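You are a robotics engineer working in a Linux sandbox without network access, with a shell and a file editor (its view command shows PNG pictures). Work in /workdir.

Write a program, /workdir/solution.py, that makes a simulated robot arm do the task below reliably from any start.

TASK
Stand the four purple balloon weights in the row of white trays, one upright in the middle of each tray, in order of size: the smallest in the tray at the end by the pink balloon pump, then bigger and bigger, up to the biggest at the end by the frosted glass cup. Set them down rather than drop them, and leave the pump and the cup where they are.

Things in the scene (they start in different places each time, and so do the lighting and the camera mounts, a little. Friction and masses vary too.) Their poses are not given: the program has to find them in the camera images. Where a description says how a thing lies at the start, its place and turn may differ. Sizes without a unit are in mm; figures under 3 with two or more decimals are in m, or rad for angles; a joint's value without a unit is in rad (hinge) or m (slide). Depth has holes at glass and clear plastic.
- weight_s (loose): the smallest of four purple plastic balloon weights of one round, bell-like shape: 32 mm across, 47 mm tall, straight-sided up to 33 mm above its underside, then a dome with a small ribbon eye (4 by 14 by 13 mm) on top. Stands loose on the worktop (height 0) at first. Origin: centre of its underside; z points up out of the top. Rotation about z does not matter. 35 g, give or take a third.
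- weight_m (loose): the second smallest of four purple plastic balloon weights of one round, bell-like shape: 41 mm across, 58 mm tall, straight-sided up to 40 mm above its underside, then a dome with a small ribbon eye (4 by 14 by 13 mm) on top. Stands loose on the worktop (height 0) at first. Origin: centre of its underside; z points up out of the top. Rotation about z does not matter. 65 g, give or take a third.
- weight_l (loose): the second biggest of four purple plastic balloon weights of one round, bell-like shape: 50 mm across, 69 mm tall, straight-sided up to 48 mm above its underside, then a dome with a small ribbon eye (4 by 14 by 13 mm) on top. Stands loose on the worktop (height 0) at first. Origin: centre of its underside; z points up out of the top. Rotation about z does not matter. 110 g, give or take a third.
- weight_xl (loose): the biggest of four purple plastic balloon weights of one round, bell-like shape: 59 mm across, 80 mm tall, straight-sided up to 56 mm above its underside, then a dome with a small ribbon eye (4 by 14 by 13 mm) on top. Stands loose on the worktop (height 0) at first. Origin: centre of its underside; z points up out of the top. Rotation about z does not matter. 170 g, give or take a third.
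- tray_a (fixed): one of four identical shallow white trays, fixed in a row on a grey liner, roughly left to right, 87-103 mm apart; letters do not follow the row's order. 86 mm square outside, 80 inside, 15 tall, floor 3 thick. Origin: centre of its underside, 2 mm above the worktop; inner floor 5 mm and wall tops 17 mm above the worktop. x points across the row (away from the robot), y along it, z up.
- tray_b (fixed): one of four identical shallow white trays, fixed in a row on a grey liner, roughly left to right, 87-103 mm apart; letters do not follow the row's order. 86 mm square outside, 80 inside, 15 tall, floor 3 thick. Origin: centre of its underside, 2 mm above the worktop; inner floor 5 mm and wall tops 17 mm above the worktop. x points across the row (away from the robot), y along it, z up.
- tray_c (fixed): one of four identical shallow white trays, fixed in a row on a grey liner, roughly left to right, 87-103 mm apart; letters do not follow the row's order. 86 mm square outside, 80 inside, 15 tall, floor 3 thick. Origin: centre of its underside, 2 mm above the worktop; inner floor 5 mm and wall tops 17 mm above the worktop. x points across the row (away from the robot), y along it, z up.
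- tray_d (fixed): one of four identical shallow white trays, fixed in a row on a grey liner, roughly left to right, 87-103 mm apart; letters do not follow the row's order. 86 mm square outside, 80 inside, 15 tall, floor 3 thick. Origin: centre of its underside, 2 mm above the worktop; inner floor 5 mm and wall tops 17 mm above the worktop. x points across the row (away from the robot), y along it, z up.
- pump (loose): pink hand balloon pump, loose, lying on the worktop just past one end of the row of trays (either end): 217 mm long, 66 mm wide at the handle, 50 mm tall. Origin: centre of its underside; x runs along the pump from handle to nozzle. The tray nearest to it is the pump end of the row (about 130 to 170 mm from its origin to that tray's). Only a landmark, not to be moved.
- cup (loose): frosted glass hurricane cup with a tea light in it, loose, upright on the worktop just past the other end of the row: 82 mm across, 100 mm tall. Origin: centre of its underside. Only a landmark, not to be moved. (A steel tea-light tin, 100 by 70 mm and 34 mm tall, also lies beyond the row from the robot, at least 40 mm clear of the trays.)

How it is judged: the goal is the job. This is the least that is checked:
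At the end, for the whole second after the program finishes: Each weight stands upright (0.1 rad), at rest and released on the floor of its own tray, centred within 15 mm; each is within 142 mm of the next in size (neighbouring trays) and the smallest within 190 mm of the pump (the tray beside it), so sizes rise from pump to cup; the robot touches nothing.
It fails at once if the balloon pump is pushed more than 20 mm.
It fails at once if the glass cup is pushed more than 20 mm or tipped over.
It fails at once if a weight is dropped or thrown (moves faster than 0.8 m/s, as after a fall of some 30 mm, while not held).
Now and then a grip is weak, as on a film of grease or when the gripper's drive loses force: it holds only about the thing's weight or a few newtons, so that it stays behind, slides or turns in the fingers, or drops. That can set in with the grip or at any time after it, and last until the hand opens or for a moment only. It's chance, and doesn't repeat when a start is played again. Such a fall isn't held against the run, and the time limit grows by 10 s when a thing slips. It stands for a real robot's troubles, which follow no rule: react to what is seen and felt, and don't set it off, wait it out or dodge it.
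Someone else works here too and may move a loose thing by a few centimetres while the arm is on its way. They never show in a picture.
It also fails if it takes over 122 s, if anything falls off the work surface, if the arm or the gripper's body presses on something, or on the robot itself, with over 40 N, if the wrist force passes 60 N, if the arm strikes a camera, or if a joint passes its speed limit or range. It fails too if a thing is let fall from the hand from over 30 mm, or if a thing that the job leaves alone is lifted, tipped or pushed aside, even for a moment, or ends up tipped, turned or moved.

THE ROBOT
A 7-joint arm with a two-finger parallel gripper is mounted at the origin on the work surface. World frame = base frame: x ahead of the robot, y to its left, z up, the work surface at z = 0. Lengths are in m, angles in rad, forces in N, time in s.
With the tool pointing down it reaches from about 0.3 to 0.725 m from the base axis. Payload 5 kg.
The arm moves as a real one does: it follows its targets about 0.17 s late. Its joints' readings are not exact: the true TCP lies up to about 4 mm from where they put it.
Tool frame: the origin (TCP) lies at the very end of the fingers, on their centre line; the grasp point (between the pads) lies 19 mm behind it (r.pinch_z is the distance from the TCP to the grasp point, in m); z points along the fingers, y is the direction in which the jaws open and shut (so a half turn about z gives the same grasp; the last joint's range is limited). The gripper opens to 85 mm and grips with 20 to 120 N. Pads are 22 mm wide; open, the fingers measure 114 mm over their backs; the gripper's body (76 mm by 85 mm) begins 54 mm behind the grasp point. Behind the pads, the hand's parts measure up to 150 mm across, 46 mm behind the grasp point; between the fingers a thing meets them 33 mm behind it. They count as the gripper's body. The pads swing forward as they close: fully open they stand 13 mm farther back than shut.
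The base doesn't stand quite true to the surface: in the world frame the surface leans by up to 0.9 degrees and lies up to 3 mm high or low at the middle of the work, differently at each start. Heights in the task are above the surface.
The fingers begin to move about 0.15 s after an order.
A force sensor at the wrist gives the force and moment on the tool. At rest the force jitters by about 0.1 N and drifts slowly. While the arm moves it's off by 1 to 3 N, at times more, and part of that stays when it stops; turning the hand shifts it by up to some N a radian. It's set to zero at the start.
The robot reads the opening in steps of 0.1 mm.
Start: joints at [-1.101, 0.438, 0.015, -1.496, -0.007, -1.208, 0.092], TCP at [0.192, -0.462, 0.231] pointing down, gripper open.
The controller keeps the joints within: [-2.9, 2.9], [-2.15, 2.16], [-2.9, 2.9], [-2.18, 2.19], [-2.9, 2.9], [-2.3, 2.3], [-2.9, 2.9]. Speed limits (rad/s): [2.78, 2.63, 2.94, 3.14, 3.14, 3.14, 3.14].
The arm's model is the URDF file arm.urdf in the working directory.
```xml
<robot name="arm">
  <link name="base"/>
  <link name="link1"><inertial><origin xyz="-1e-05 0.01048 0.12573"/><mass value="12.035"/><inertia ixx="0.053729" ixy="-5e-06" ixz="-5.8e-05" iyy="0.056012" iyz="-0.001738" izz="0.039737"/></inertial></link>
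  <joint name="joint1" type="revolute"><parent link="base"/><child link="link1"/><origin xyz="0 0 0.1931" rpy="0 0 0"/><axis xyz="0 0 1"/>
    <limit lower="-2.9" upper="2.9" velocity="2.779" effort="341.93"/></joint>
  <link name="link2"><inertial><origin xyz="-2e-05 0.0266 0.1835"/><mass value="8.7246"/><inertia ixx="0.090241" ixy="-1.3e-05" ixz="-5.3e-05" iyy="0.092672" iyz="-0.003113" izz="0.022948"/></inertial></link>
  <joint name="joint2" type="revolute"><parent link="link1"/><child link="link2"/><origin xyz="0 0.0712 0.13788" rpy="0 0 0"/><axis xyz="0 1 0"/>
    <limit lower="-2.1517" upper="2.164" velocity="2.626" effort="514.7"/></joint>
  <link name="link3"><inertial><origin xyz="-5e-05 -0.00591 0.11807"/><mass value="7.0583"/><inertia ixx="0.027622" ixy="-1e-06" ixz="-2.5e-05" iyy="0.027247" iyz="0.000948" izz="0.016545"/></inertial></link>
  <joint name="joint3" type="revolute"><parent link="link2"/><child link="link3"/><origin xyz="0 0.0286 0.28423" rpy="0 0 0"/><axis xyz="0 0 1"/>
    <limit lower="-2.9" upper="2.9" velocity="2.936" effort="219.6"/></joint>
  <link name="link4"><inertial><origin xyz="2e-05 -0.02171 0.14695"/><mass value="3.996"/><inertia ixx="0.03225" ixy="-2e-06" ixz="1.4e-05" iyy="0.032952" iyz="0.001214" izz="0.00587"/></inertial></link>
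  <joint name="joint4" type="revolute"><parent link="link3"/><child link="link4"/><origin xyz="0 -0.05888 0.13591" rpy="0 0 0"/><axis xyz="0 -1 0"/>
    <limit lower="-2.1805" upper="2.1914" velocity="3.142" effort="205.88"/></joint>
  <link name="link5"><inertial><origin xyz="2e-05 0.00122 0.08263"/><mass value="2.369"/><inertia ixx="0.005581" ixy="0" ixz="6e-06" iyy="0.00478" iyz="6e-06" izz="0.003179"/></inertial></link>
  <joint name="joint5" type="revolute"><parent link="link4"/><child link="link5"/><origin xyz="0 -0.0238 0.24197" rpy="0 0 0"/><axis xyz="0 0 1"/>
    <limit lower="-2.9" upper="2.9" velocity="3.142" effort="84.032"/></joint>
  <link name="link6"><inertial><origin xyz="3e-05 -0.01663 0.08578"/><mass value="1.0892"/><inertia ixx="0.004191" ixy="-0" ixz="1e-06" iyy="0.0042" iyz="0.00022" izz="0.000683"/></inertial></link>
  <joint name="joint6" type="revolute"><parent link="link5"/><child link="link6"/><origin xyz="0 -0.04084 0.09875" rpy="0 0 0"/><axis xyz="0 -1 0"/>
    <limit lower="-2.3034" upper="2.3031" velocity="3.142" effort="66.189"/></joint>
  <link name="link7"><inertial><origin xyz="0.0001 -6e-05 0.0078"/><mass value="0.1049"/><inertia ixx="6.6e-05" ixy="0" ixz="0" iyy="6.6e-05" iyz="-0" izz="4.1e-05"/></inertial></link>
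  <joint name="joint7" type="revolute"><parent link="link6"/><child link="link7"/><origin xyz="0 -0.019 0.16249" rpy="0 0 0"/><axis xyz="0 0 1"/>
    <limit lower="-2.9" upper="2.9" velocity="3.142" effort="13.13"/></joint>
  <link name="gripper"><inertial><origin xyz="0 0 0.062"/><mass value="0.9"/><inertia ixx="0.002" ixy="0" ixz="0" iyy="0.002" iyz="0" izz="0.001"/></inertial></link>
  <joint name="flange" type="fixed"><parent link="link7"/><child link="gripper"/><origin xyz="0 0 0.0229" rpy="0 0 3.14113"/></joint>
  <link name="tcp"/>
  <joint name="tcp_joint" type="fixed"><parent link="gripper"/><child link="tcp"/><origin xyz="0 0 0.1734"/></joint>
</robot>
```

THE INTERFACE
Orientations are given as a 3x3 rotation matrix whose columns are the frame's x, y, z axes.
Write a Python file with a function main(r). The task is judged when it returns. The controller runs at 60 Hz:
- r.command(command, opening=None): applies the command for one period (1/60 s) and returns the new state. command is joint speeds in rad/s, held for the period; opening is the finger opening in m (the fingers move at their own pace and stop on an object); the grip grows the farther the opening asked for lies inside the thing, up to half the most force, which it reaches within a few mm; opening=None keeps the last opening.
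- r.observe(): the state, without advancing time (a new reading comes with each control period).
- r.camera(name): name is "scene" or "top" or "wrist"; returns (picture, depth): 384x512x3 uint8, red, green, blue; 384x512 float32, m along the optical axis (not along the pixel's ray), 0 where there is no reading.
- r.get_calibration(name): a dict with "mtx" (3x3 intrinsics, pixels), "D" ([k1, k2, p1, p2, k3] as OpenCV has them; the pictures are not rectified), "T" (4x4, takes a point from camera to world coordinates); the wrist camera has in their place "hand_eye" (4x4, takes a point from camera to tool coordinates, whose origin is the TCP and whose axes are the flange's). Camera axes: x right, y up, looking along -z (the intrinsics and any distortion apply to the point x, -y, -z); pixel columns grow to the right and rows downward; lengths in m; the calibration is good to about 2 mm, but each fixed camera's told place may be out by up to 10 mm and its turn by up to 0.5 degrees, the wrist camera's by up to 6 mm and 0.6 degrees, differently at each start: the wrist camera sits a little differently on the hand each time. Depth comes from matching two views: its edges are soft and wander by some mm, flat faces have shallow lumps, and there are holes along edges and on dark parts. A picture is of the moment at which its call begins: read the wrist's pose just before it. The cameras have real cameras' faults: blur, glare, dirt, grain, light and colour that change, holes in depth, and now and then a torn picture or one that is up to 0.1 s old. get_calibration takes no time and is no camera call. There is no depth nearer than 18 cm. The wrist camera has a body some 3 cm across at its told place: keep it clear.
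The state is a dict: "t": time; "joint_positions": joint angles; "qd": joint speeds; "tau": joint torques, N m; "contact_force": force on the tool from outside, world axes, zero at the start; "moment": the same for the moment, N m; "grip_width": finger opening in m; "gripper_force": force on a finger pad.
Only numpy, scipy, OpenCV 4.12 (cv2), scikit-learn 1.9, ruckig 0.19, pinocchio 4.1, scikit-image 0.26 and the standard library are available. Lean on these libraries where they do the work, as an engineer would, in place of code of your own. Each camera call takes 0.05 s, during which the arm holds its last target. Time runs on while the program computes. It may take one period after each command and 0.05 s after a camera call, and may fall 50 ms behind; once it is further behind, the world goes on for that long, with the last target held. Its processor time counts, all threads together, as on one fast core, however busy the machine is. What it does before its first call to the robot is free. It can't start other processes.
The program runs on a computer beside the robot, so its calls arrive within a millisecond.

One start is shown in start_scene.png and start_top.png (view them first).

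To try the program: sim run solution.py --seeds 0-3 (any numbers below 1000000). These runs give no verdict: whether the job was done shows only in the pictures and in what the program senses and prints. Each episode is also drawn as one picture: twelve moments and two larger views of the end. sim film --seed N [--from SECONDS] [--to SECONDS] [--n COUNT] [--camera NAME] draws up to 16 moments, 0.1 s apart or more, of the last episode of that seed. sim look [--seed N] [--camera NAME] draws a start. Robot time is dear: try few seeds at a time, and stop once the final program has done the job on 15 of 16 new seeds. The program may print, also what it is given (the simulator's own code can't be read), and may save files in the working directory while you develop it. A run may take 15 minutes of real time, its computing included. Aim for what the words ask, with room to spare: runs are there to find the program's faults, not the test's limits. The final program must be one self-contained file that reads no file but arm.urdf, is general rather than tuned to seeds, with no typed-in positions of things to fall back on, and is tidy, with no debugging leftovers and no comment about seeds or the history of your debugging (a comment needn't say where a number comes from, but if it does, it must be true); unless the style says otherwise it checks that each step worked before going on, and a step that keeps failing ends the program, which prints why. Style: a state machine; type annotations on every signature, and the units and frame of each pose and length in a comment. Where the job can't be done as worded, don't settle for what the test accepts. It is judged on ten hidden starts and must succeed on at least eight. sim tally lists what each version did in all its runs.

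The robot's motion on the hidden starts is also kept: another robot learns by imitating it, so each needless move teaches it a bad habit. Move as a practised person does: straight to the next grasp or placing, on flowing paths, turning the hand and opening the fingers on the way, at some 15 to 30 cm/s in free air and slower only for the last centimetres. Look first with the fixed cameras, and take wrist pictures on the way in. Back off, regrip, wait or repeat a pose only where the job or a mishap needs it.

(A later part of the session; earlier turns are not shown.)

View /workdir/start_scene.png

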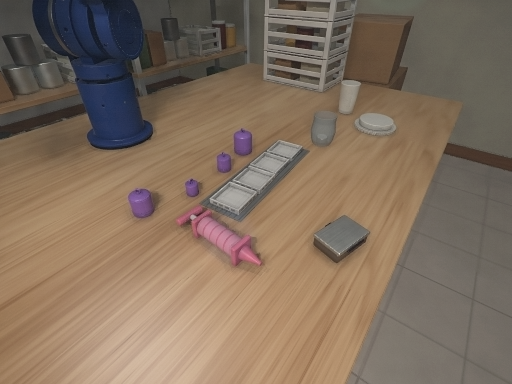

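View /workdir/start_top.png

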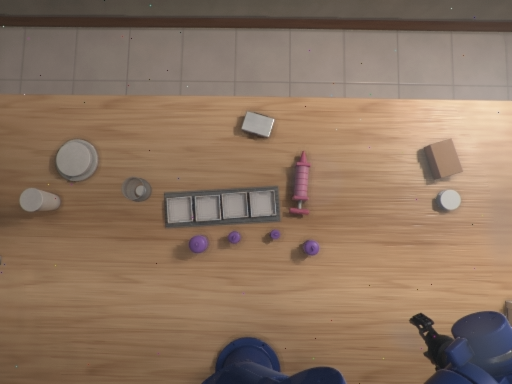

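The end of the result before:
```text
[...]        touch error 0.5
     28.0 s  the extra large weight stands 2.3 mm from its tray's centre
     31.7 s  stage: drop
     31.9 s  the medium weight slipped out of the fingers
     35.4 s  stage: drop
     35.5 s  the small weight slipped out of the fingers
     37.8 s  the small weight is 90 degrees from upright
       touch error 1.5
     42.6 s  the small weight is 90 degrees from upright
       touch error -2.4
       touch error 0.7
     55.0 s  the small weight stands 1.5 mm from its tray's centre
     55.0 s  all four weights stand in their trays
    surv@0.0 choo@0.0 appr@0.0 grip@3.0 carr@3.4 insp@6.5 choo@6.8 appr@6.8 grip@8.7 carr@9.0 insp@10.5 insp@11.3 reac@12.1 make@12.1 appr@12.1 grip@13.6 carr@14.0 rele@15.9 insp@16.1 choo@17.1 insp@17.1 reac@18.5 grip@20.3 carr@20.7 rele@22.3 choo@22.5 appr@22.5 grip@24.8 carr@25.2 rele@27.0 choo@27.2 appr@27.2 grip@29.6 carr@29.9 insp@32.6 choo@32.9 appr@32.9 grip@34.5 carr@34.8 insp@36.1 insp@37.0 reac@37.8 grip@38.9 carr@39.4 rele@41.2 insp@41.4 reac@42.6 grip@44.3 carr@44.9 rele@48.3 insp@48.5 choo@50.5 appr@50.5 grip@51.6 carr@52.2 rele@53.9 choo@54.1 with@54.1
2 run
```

```bash
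cd /workdir && rm -f data/run_2037155661.pkl data/run_2037116500.pkl; cat solution.py | head -760
```

```bash
cd /workdir && sed -n '761,1120p' solution.py
```

```bash
cd /workdir && sed -n '1121,1500p' solution.py
```

```text
"""Stand four balloon weights in a row of trays, smallest by the pump, biggest by the cup.

Units are m, rad, N and s. Frames:
  world  the robot's base frame; a "height" is measured above the worktop instead.
  tool   origin at the TCP, z along the fingers, y along the jaws' travel.
  row    the world's x, y turned so that x runs across the row of trays and y along it.
A hand pose is [x, y, z, yaw, pitch]: the TCP in the world frame, the heading of the tool's
x axis, and the hand's lean about the tool's y axis (0 is pointing straight down).

The job is a state machine (class Job):
  SURVEY -> CHOOSE -> APPROACH -> GRIP -> CARRY -> RELEASE -> CHOOSE ... -> WITHDRAW -> DONE
A mishap leads to INSPECT, and from there to SEARCH (weight lost), REACH (weight fallen over)
and MAKE_ROOM (a neighbour in the way).
"""
from __future__ import annotations

import itertools
from collections import Counter, deque
from dataclasses import dataclass
from enum import Enum, auto
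from pathlib import Path
from typing import Any, Callable, Iterator

import cv2
import numpy as np
import pinocchio as pin
import ruckig
from scipy.optimize import least_squares, leastsq

Array = np.ndarray
cv2.setNumThreads(1)

PERIOD = 1 / 60                 # s
LAG = 0.2                       # s that the arm needs to catch up with its target
TIME_LIMIT = 118.0              # s
MAX_TRIES = 8                   # times that one step may be tried for one weight
MAX_LOOKS = 24                  # the same for looks after a mishap
UP = np.array([0.0, 0.0, 1.0])  # world frame

# Trays, m: middle of a wall from the tray's centre, heights, and centre-to-centre spacing.
WALL = 0.0415
RIM_HEIGHT = 0.017
FLOOR_HEIGHT = 0.005
SPACING = (0.086, 0.104)
CENTRED = 0.009                 # m; a weight farther from its tray's centre is set again
SURE = 100.0                    # trust in a wall seen at a sideways speed of 0.07 m/s
EYE_HEIGHT = 0.013              # m
CUP_RADIUS, CUP_HEIGHT = 0.041, 0.100   # m

# Hand, m in the tool frame.
FULL_OPENING = 0.085
PAD_HALF_WIDTH = 0.011
PAD_SWING = 0.013               # the open pads end this far behind the TCP
PALM = 0.052                    # the palm lies this far behind the TCP
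PALM_GAP = 0.009                # kept between the palm and a held weight
# The pads swing forward as they squeeze and so press a standing weight on the worktop.
# A light grip keeps that force low, and lets the pads slide if a touchdown comes early.
SQUEEZE = 0.0004                # m; ordered opening inside the measured one
FIRM_GRIP = 9.0                 # N on a pad, at least, for lifting
LIGHT_GRIP = 8.0                # N on a pad for the touchdown
GRIP_RATE = 22000.0             # N on a pad per m of ordered opening

# Motion.
REACH = (0.32, 0.735)                   # m from the base axis, with the hand pointing down
FREE_SPEED, CARRY_SPEED = 0.28, 0.25    # m/s
RISE_SPEED, FALL_SPEED = 0.22, 0.16     # m/s
TOUCH_SPEED = 0.015                     # m/s
OVERLAP = 0.35                  # s; a descent begins at most this long before the crossing ends
TOUCH_ZONE = 0.005              # m either side of the expected touchdown, crossed at TOUCH_SPEED
LOOK_ABOVE = 0.070              # m; TCP above a weight's top on the way to it
LAST_LOOK_ABOVE = 0.035         # m; much lower, and the wrist camera has no depth on the weight
INSPECT_HEIGHT = 0.135          # m; TCP height from which any weight shows well
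SIDE_MARGIN, TOP_MARGIN = 0.010, 0.023  # m kept from things in passing
MAX_LEAN = np.pi / 4            # rad; the hand clears the worktop at this lean
TOUCH_FORCE, BUMP_FORCE = 2.5, 10.0     # N


class Failure(Exception):
    """The job cannot go on; the message says why."""


@dataclass(frozen=True)
class Size:
    """One of the four weights; lengths in m from its axis or its underside."""
    name: str
    radius: float
    straight: float
    height: float


SIZES = (Size("small", 0.016, 0.033, 0.047), Size("medium", 0.0205, 0.040, 0.058),
         Size("large", 0.025, 0.048, 0.069), Size("extra large", 0.0295, 0.056, 0.080))


@dataclass
class Weight:
    """Where a weight is."""
    size: Size
    base: Array     # centre of the underside: world x, y and height, m
    axis: Array     # unit vector out of its top, world frame

    @property
    def tilt(self) -> float:
        """Angle from upright, rad."""
        return float(np.arccos(np.clip(self.axis[2], -1, 1)))

    @property
    def middle(self) -> Array:
        """Middle of the straight part: world x, y and height, m."""
        return self.base + self.axis * self.size.straight / 2

    def distance(self, points: Array) -> Array:
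        """Approximate signed distance (m) of points (world x, y, height) from its surface."""
        size, offset = self.size, points - self.base
        along = offset @ self.axis
        radial = np.sqrt(np.maximum((offset ** 2).sum(1) - along ** 2, 1e-12))
        crown = size.height - EYE_HEIGHT
        dome = crown - 0.7 * (crown - size.straight) * (radial / size.radius) ** 2
        body = np.maximum.reduce([radial - 0.98 * size.radius, -along, along - dome])
        eye = np.hypot(radial, along - crown - EYE_HEIGHT / 2) - 0.4 * EYE_HEIGHT
        return np.minimum(body, eye)

    def outline(self) -> Array:
        """Points (world x, y, height; m) around its underside and shoulder, and on its eye."""
        side = np.cross(self.axis, UP) if self.tilt > 0.01 else np.array([1.0, 0.0, 0.0])
        side /= np.linalg.norm(side)
        turn = np.linspace(0, 2 * np.pi, 12, endpoint=False)[:, None]
        ring = self.size.radius * (np.cos(turn) * side + np.sin(turn) * np.cross(self.axis, side))
        return self.base + np.vstack([ring, ring + self.axis * self.size.straight,
                                      self.axis * self.size.height])

    def discs(self) -> Array:
        """The weight as obstacles: rows of world x, y, radius and height of the top, m."""
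        size = self.size
        foot = self.base + UP * size.radius * np.sin(self.tilt)
        crown = foot + self.axis * (size.height - EYE_HEIGHT)
        eye = self.base + self.axis * size.height
        return np.array([[*foot[:2], size.radius, foot[2]], [*crown[:2], size.radius, crown[2]],
                         [*eye[:2], EYE_HEIGHT / 2, eye[2]]])


# ---------------------------------------------------------------------------- perception

@dataclass
class View:
    """What one picture shows; the arrays have one entry per pixel."""
    points: Array       # world x, y and height, m; NaN without depth
    purple: Array       # masks, by colour
    pink: Array
    grey: Array
    plane: Array        # the worktop: world z = plane @ [x, y, 1], m
    tolerance: float    # m; how closely the points follow a true surface


class Camera:
    """Takes pictures and turns them into points above the worktop."""

    def __init__(self, robot: Any, name: str, stride: int, tolerance: float) -> None:
        """Every stride-th pixel is used; tolerance is in m."""
        self.robot, self.name, self.stride, self.tolerance = robot, name, stride, tolerance
        self.calibration = robot.get_calibration(name)
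        # Camera to tool frame for the wrist camera, camera to world frame for the others.
        self.mount = np.array(self.calibration["hand_eye" if name == "wrist" else "T"], float)
        rows, columns = np.mgrid[0:384:stride, 0:512:stride]
        self.rays = self.rays_at(np.stack([columns, rows], -1)).astype(np.float32)

    def rays_at(self, pixels: Array) -> Array:
        """Rays of unit depth (camera frame) through pixels given as (column, row)."""
        flat = cv2.undistortPoints(pixels.reshape(-1, 1, 2).astype(float),
                                   self.calibration["mtx"], self.calibration["D"])[:, 0]
        return np.c_[flat[:, 0], -flat[:, 1], -np.ones(len(flat))].reshape(*pixels.shape[:-1], 3)

    def steady_picture(self) -> tuple[Array, Array]:
        """Colour and depth (m) of a still scene: the median of three pictures."""
        shots = [self.robot.camera(self.name) for _ in range(3)]
        colour, depth = (np.maximum(np.minimum(a, b), np.minimum(np.maximum(a, b), c))
                         for a, b, c in zip(*shots))
        return colour, depth

    def view(self, colour: Array, depth: Array, carrier: Array, row: Row | None) -> View | None:
        """Interpret a picture; carrier (4x4) takes the frame of the mount to the world frame."""
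        pose = (carrier @ self.mount).astype(np.float32)
        depth = depth[::self.stride, ::self.stride]
        depth = np.where(depth > 0, depth, np.float32(np.nan))
        points = (self.rays * depth[..., None]) @ pose[:3, :3].T + pose[:3, 3]
        colour = cv2.blur(colour, (2, 2))[::self.stride, ::self.stride]
        logs = np.log(colour.astype(np.float32) + 8)
        red, blue = logs[..., 0] - logs[..., 1], logs[..., 2] - logs[..., 1]

        # Fit the worktop to the low points in front of the robot.
        sample = points[::4, ::4].reshape(-1, 3).astype(float)
        bare = (np.abs(sample[:, 2]) < 0.035) & (np.hypot(sample[:, 0] - 0.45, sample[:, 1]) < 0.6)
        if row is not None:
            bare &= ~row.covers(sample[:, :2])
        if bare.sum() < 100:
            return None
        design, level = np.c_[sample[bare, :2], np.ones(bare.sum())], sample[bare, 2]
        plane = np.array([0.0, 0.0, np.median(level)])
        for band in (0.012, 0.006, 0.004, 0.003):
            flat = np.abs(level - design @ plane) < band
            plane = np.linalg.lstsq(design[flat], level[flat], rcond=None)[0]
        points[..., 2] -= plane[0] * points[..., 0] + plane[1] * points[..., 1] + plane[2]

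        # The wood's hue gives away the light's colour cast.
        red -= np.clip(np.median(red[::4, ::4].ravel()[bare]) - 0.18, -0.1, 0.1)
        blue -= np.clip(np.median(blue[::4, ::4].ravel()[bare]) + 0.25, -0.1, 0.1)
        raised = (points[..., 2] > 0.008) & (points[..., 2] < 0.12)
        purple = raised & (red > 0.04) & (blue > 0.08) & (blue > 0.62 * red)
        pink = raised & (red > 0.2) & (blue > 0) & (blue < 0.55 * red)
        grey = (red < 0.1) & (blue > -0.12)
        return View(points, purple, pink, grey, plane, self.tolerance)

    def align_to_fingers(self, depth: Array, opening: float) -> bool:
        """Correct the wrist camera's place from the outline of the fully open pads (opening, m).

        The fingers are too near for depth, so they show as a hole of known place and size,
        a pixel wider all round than they are.
        """
        hole = cv2.morphologyEx((depth == 0).astype(np.uint8), cv2.MORPH_OPEN, np.ones((3, 3)))
        _, labels = cv2.connectedComponents(hole)
        hand = np.isin(labels, labels[-1][labels[-1] > 0])
        centre, ends, faces = hand.shape[1] // 2, [], []
        for outward in (-1, 1):
            half = hand[:, centre::outward]
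            top = int(half.any(axis=1).argmax())
            rows = np.arange(top + 8, top + 32)
            if rows[-1] >= len(half):
                return False
            inner = half[rows].argmax(axis=1)
            columns = inner[0] + np.arange(4, 12)
            faces.append(np.c_[centre + outward * (inner + 0.5), rows])
            ends.append(np.c_[centre + outward * columns, half[:, columns].argmax(axis=0) + 0.5])
        end_rays, face_rays = (self.rays_at(np.vstack(pixels)) @ self.mount[:3, :3].T
                               for pixels in (ends, faces))

        def misfit(place: Array) -> Array:
            """Distances (m) of the outline from the pads' edges, for a place in the tool frame."""
            end, face = (place + rays * (-PAD_SWING - place[2]) / rays[:, 2:]
                         for rays in (end_rays, face_rays))
            return np.r_[end[:, 0] - PAD_HALF_WIDTH, np.abs(face[:, 1]) - opening / 2]

        fit = least_squares(misfit, self.mount[:3, 3], loss="soft_l1", f_scale=0.0005)
        correction = np.linalg.norm(fit.x - self.mount[:3, 3])
        if correction > 0.012 or np.percentile(np.abs(fit.fun), 90) > 0.0015:
            return False
        self.mount[:3, 3] = fit.x
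        return True


def clusters(points: Array, cell: float = 0.005) -> list[Array]:
    """Split points (world x, y, height; m) into heaps apart in plan, the fullest first."""
    if len(points) == 0:
        return []
    index = ((points[:, :2] - points[:, :2].min(0)) / cell).astype(int)
    grid = np.zeros(index.max(0) + 1, np.uint8)
    grid[index[:, 0], index[:, 1]] = 1
    count, labels = cv2.connectedComponents(grid)
    label = labels[index[:, 0], index[:, 1]]
    heaps = [points[label == k] for k in np.flatnonzero(np.bincount(label, minlength=count) >= 15)]
    return sorted(heaps, key=len, reverse=True)


def masked_points(view: View, mask: Array) -> Array:
    """Points (world x, y, height; m) within reach, without those smeared along depth edges."""
    height = np.nan_to_num(view.points[..., 2])
    step = cv2.morphologyEx(height, cv2.MORPH_GRADIENT, np.ones((2, 2)))
    points = view.points[mask & (step < 0.015) & (height < 0.12)].astype(float)
    return points[(np.hypot(points[:, 0], points[:, 1]) < REACH[1] + 0.04) & (points[:, 0] > 0.1)]


def thinned(points: Array, count: int) -> Array:
    """At most count of the points, evenly picked."""
    return points[np.linspace(0, len(points) - 1, min(count, len(points))).astype(int)]


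def fit_shape(posed: Callable[[Array], Weight], guess: Array, points: Array,
              tolerance: float) -> tuple[Weight, Array]:
    """Fit a weight's pose parameters to points; returns it and the points' distances (m)."""
    # The solver's trial steps scale with its variables, so these are kept near 1.
    fit, *_ = leastsq(lambda x: np.arcsinh(2 * posed(guess + x - 1).distance(points) / tolerance),
                      np.ones(len(guess)), ftol=1e-3, maxfev=20 * len(guess), full_output=True)
    weight = posed(guess + fit - 1)
    return weight, np.abs(weight.distance(points))


def fit_standing(heap: Array, tolerance: float, row: Row) -> Weight | None:
    """The upright weight that explains a heap of points to within tolerance (m), if any."""
    floor = row.floor_height(heap[:, :2].mean(0))
    crown = np.percentile(heap[:, 2], 80) - floor
    seen = cv2.contourArea(cv2.convexHull(np.float32(heap[:, :2])))
    for size in sorted(SIZES, key=lambda s: abs(s.height - EYE_HEIGHT - crown))[:2]:
        cap = heap[heap[:, 2] > floor + size.straight - 0.006, :2]
        if len(cap) < 10 or seen < 0.55 * np.pi * (size.radius - tolerance) ** 2:
            continue
        guess = np.r_[(cap.min(0) + cap.max(0)) / 2, floor]
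        weight, misfit = fit_shape(lambda base: Weight(size, base, UP), guess,
                                   thinned(heap, 250), tolerance)
        # The bare side of a tall weight must not pass for a smaller one: the dome has to show.
        on_dome = np.linalg.norm(cap - weight.base[:2], axis=1) < 0.8 * size.radius
        if (np.mean(misfit < tolerance) > 0.85 and abs(weight.base[2] - floor) < 0.0045
< truncated lines 301-476 >
...:j + reach + 1].ravel() for i, j in cells]
        offsets = np.mgrid[-reach:reach + 1, -reach:reach + 1].reshape(2, -1).T * cell
        common = (sum(covers) * (1 - 200 * (offsets ** 2).sum(1))).argmax()
        # A tray that shows all four walls speaks for itself; the others follow the row.
        return self.local + offsets[[own.argmax() if own.max() > 0.8 else common for own in covers]]

    def measure(self, view: View, speed: float) -> Array:
        """Refine the trays from a wrist view taken at a sideways speed (m/s).

        Returns the view's offset (world x, y; m) from the resulting estimate. A picture's age is
        never quite sure, so the faster the hand moved, the less it counts.
        """
        height = np.nan_to_num(view.points[..., 2])
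        tall = cv2.dilate((height > RIM_HEIGHT + 0.006).astype(np.uint8), np.ones((7, 7))) > 0
        points = view.points[(height > RIM_HEIGHT - 0.005) & ~tall][:, :2].astype(float)
        points = points[self.covers(points)] @ self.axes.T
        if len(points) < 100:
            return np.zeros(2)

        found = self.match(points)
        fixed: dict[tuple[int, int], int] = {}      # for each tray and axis, the walls seen
        for _ in range(2):
            owner = np.abs(points[:, 1:] - found[:, 1]).argmin(1)
            for tray, axis in itertools.product(range(4), range(2)):
                offset = points[owner == tray] - found[tray]
                offset = offset[np.abs(offset[:, 1 - axis]) < WALL - 0.006, axis]
                walls = [offset[np.abs(offset - wall) < 0.005] - wall for wall in (-WALL, WALL)]
                errors = [np.median(wall) for wall in walls if len(wall) >= 20]
                if errors:
                    found[tray, axis] += np.mean(errors)
                    fixed[tray, axis] = len(errors)
        if len({axis for _, axis in fixed}) < 2 or len(fixed) < 3:
            return np.zeros(2)
        for key, walls_seen in fixed.items():
            trust = (walls_seen / (0.03 + speed)) ** 2
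            self.readings.setdefault(key, []).append((found[key] - self.rough[key], trust))
        for axis in (0, 1):
            readings = [self.readings.get((tray, axis), []) for tray in range(4)]
            # A tray seen only in haste, or not at all, keeps its place relative to the others.
            common = (weighted_median(sum(readings, [])), SURE)
            for tray, own in enumerate(readings):
                self.local[tray, axis] = self.rough[tray, axis] + weighted_median([*own, common])
        left = found - self.local
        return np.array([np.median([left[key] for key in fixed if key[1] == axis])
                         for axis in (0, 1)]) @ self.axes


class Worktop:
    """The worktop's world z: a lean, and levels measured here and there."""

    def __init__(self, lean: Array) -> None:
        """lean: rise per m along world x and y."""
        self.lean = lean
        self.samples = np.empty((0, 4))     # world x, y, z and the doubt in z, m

    def add(self, xy: Array, plane: Array, doubt: float) -> None:
        """Note the level of a view's plane at world x, y, good to about doubt (both m)."""
        self.samples = np.vstack([self.samples, np.r_[xy, plane @ np.r_[xy, 1], doubt]])

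    def z(self, xy: Array) -> float:
        """World z (m) at world x, y (m)."""
        away = xy - self.samples[:, :2]
        variance = self.samples[:, 3] ** 2 + 0.012 ** 2 * (away ** 2).sum(1)
        return float(np.average(self.samples[:, 2] + away @ self.lean, weights=1 / variance))


def bystanders(view: View, weights: list[Weight]) -> Array:
    """Things to keep clear of, from above: rows of world x, y, radius and top height, m."""
    height, cell = view.points[..., 2], 0.012
    robot = cv2.dilate((height > 0.15).astype(np.uint8), np.ones((15, 15))) > 0
    points = view.points[(height > 0.024) & ~robot].astype(float)
    keep = (np.hypot(points[:, 0], points[:, 1]) < 0.95) & (points[:, 0] > 0.2)
    keep &= np.abs(points[:, 1]) < 0.6
    for weight in weights:
        keep &= np.linalg.norm(points[:, :2] - weight.base[:2], axis=1) > weight.size.radius + 0.02
    points = points[keep][np.argsort(-points[keep, 2])]
    cells, highest = np.unique(np.round(points[:, :2] / cell), axis=0, return_index=True)
    return np.c_[cells * cell, np.full(len(cells), cell * 0.7), points[highest, 2]]


def find_cup(views: dict[Camera, View], row: Row) -> Array:
    """The cup (world x, y, radius, height; m): where both cameras lack depth, past the row."""
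    cell, count = 0.008, 44         # a map around the place one spacing and a half past the row
    corner = 2.5 * row.centres[3] - 1.5 * row.centres[2] - cell * count / 2
    votes = np.zeros((count, count), np.float32)
    for camera, view in views.items():
        rays = camera.rays[np.isnan(view.points[..., 2])] @ camera.mount[:3, :3].T
        origin, rays = camera.mount[:3, 3], rays[rays[:, 2] < -0.1]
        xy = origin[:2] + rays[:, :2] * (CUP_HEIGHT / 2 - origin[2]) / rays[:, 2:]
        votes += np.histogram2d(*((xy - corner) / cell).T, count, [(0, count)] * 2)[0] > 1
    places = corner + (np.moveaxis(np.mgrid[:count, :count], 0, -1) + 0.5) * cell
    score = cv2.blur(votes ** 2, (11, 11), borderType=cv2.BORDER_CONSTANT) * ~row.covers(places)
    return np.r_[places.reshape(-1, 2)[score.argmax()], CUP_RADIUS + 0.012, CUP_HEIGHT]


# -------------------------------------------------------------------------------- motion

def rotation(pose: Array) -> Array:
    """Tool to world rotation of a hand pose."""
    return pin.rpy.rpyToMatrix(np.pi, -pose[4], pose[3])


def vertical(distance: float) -> Array:
    """The change of hand pose that raises the hand by distance (m)."""
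    return np.array([0.0, 0.0, distance, 0.0, 0.0])


def extent(change: Array) -> float:
    """Length (m) of a change of hand pose; its turns count as arcs."""
    arcs = np.abs(change[3:]) * [0.22, 0.35]    # radii for yaw and pitch, m
    return float(max(np.linalg.norm(change[:3]), *arcs, 1e-6))


def damped_solve(jacobian: Array, error: Array) -> Array:
    """The joint step (rad) that best removes a tool error (world axes; m and rad)."""
    return jacobian.T @ np.linalg.solve(jacobian @ jacobian.T + 1e-4 * np.eye(6), error)


class Stroke:
    """A straight, jerk-limited change of hand pose. Strokes add up to curved, flowing paths."""

    def __init__(self, change: Array, speed: float, start: float = 0.0, briskness: float = 1.0,
                 entry_speed: float = 0.0) -> None:
        """Speeds are in m/s, start in s on the arm's clock; briskness scales the acceleration."""
        self.change, self.start, self.length = change, start, extent(change)
        order, path = ruckig.InputParameter(1), ruckig.Trajectory(1)
        order.current_velocity, order.target_position = [entry_speed], [self.length]
        order.max_velocity, order.max_acceleration = [speed], [briskness]
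        order.max_jerk = [7.0 * briskness ** 2]
        ruckig.Ruckig(1).calculate(order, path)
        self.times = np.linspace(0, path.duration, int(path.duration / PERIOD) * 2 + 3)
        self.shares = np.array([path.at_time(t)[0][0] for t in self.times]) / self.length

    @property
    def end(self) -> float:
        """s on the arm's clock."""
        return self.start + self.times[-1]

    def at(self, clock: float) -> Array:
        """The change of pose made by a time (s) on the arm's clock."""
        return self.change * np.interp(clock - self.start, self.times, self.shares)

    def dawdle(self, clock: float, delay: float) -> None:
        """From a time on the arm's clock, slow down smoothly and so lose a delay (both s)."""
        phase = np.clip((self.start + self.times - clock) / 0.15, 0, 1)
        if self.start > clock:
            self.start += delay
        else:
            self.times = self.times + delay * phase ** 2 * (3 - 2 * phase)

    def time_to(self, distance: Array | float) -> Array:
        """Time (s) from its start until it has covered a distance (m)."""
        return np.interp(distance / self.length, self.shares, self.times)


class Arm:
    """Plays strokes on the robot and keeps its latest state."""

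    def __init__(self, robot: Any) -> None:
        urdf = Path(__file__).with_name("arm.urdf")
        self.model = pin.buildModelFromUrdf(str(urdf if urdf.exists() else "arm.urdf"))
        self.data, self.frame = self.model.createData(), self.model.getFrameId("tcp")
        self.lower = self.model.lowerPositionLimit + 0.04   # rad
        self.upper = self.model.upperPositionLimit - 0.04   # rad
        self.robot, self.state = robot, robot.observe()
        self.joints = np.array(self.state["joint_positions"], float)    # target, rad
        tcp = self.tool()
        self.origin = np.r_[tcp[:3, 3], np.arctan2(tcp[1, 0], tcp[0, 0]), 0.0]  # hand pose
        self.strokes: list[Stroke] = []
        self.clock = 0.0                # s; stands still during pictures
        self.opening = FULL_OPENING     # ordered, m
        self.history: deque[tuple[float, Array]] = deque(maxlen=12)     # s, and joints in rad
        self.forces = deque([np.array(self.state["contact_force"])], maxlen=12)     # world, N

    def forward(self, joints: Array) -> Array:
        """Tool to world transform (4x4, m) at joint angles (rad)."""
        pin.framesForwardKinematics(self.model, self.data, joints)
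        return self.data.oMf[self.frame].homogeneous

    def tool(self) -> Array:
        """The measured tool to world transform (4x4, m)."""
        return self.forward(np.asarray(self.state["joint_positions"], float))

    def recent_tools(self) -> Array:
        """Measured tool to world transforms (n x 4 x 4, m) from now back to 0.1 s ago."""
        self.note(self.robot.observe())
        times, joints = zip(*self.history)
        past = self.state["t"] - np.linspace(0, 0.1, 13)
        angles = np.array([np.interp(past, times, angle) for angle in np.transpose(joints)])
        return np.array([self.forward(row) for row in angles.T])

    def note(self, state: dict[str, Any]) -> None:
        """Take in a new reading."""
        self.state = state
        self.history.append((state["t"], np.array(state["joint_positions"])))

    def jacobian(self, joints: Array) -> Array:
        """The TCP's Jacobian, in world axes, at joint angles (rad)."""
        return pin.computeFrameJacobian(self.model, self.data, joints, self.frame,
                                        pin.LOCAL_WORLD_ALIGNED)

    def inverse(self, pose: Array, joints: Array, rounds: int) -> tuple[Array, float]:
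        """Joint angles (rad) for a hand pose, from nearby ones, and the error left (m or rad)."""
        for _ in range(rounds):
            tcp, jacobian = self.forward(joints), self.jacobian(joints)
            error = np.r_[pose[:3] - tcp[:3, 3], pin.log3(rotation(pose) @ tcp[:3, :3].T)]
            jacobian[:, 2] = 0      # the elbow stays above the arm's plane
            step = damped_solve(jacobian, error)
            stuck = (joints + step < self.lower) | (joints + step > self.upper)
            if stuck.any():     # at a joint's limit the hand's attitude gives way, not its place
                priority = np.array([1, 1, 1, 0.05, 0.05, 0.05])
                step = np.where(stuck, np.clip(joints + step, self.lower, self.upper) - joints, 0)
                step += damped_solve(jacobian * ~stuck * priority[:, None],
                                     (error - jacobian @ step) * priority)
            joints = np.clip(joints + step, self.lower, self.upper)
        return joints, float(np.linalg.norm(error))

    def can_follow(self, poses: list[Array]) -> bool:
        """Whether the arm can go through these hand poses, clear of limits and singularities."""
        joints, previous = self.joints, self.pose()
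        for pose in poses:
            for between in np.linspace(previous, pose, int(extent(pose - previous) / 0.04) + 2)[1:]:
                joints, error = self.inverse(between, joints, 4)
                if abs(joints[5]) < 0.3 or abs(joints[3]) < 0.35:
                    return False
            if error > 0.001:
                return False
            previous = pose
        return True

    def pose(self, clock: float | None = None) -> Array:
        """The ordered hand pose, now or at a time (s) on the arm's clock."""
        clock = self.clock if clock is None else clock
        return self.origin + sum(stroke.at(clock) for stroke in self.strokes)

    def side_speed(self) -> float:
        """The TCP's measured horizontal speed, m/s."""
        return float(np.linalg.norm(self.jacobian(self.joints)[:2] @ self.state["qd"]))

    def jolt(self) -> Array:
        """Change of the force on the tool over the last 0.2 s: world frame, N."""
        return self.forces[-1] - self.forces[0] if self.forces else np.zeros(3)

    def add(self, change: Array, speed: float, briskness: float = 1.0) -> None:
        """Begin a further stroke now, at a speed in m/s."""
        self.strokes.append(Stroke(change, speed, self.clock, briskness))

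    def tick(self) -> None:
        """Advance by one control period."""
        if self.state["t"] > TIME_LIMIT:
            raise Failure("the time is up")
        speeds = (self.inverse(self.pose(self.clock + PERIOD), self.joints, 2)[0]
                  - self.joints) / PERIOD
        # If a joint would be too fast, the whole path slows down.
        pace = 1 / max(1.0, np.abs(speeds / (0.6 * self.model.velocityLimit)).max())
        speeds *= pace
        self.clock += PERIOD * pace
        self.joints = self.joints + speeds * PERIOD
        self.origin = self.origin + sum(s.change for s in self.strokes if s.end <= self.clock)
        self.strokes = [s for s in self.strokes if s.end > self.clock]
        self.note(self.robot.command(speeds, self.opening))
        self.forces.append(np.array(self.state["contact_force"]))

    def moving(self) -> Iterator[None]:
        """Play the strokes to their end, yielding after each control period."""
        while self.strokes:
            self.tick()
            yield

    def finish(self, settle: float = 0.0) -> None:
        """Play the strokes to their end, then give the lagging arm settle s to catch up."""
        while self.strokes:
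            self.tick()
        for _ in range(round(settle / PERIOD)):
            self.tick()

    def brake(self, climb: float = 0.0) -> None:
        """Give up the path and come smoothly to rest, rising by climb (m) meanwhile."""
        here, velocity = self.pose(), (self.pose(self.clock + PERIOD) - self.pose()) / PERIOD
        speed = extent(velocity)
        self.origin = here
        run_out = velocity * (speed / 4 + 0.04)     # just over the braking distance
        self.strokes = [Stroke(run_out, speed + 0.001, self.clock, 2.0, entry_speed=speed)]
        self.add(vertical(climb), RISE_SPEED, briskness=2.0)
        self.finish()
```

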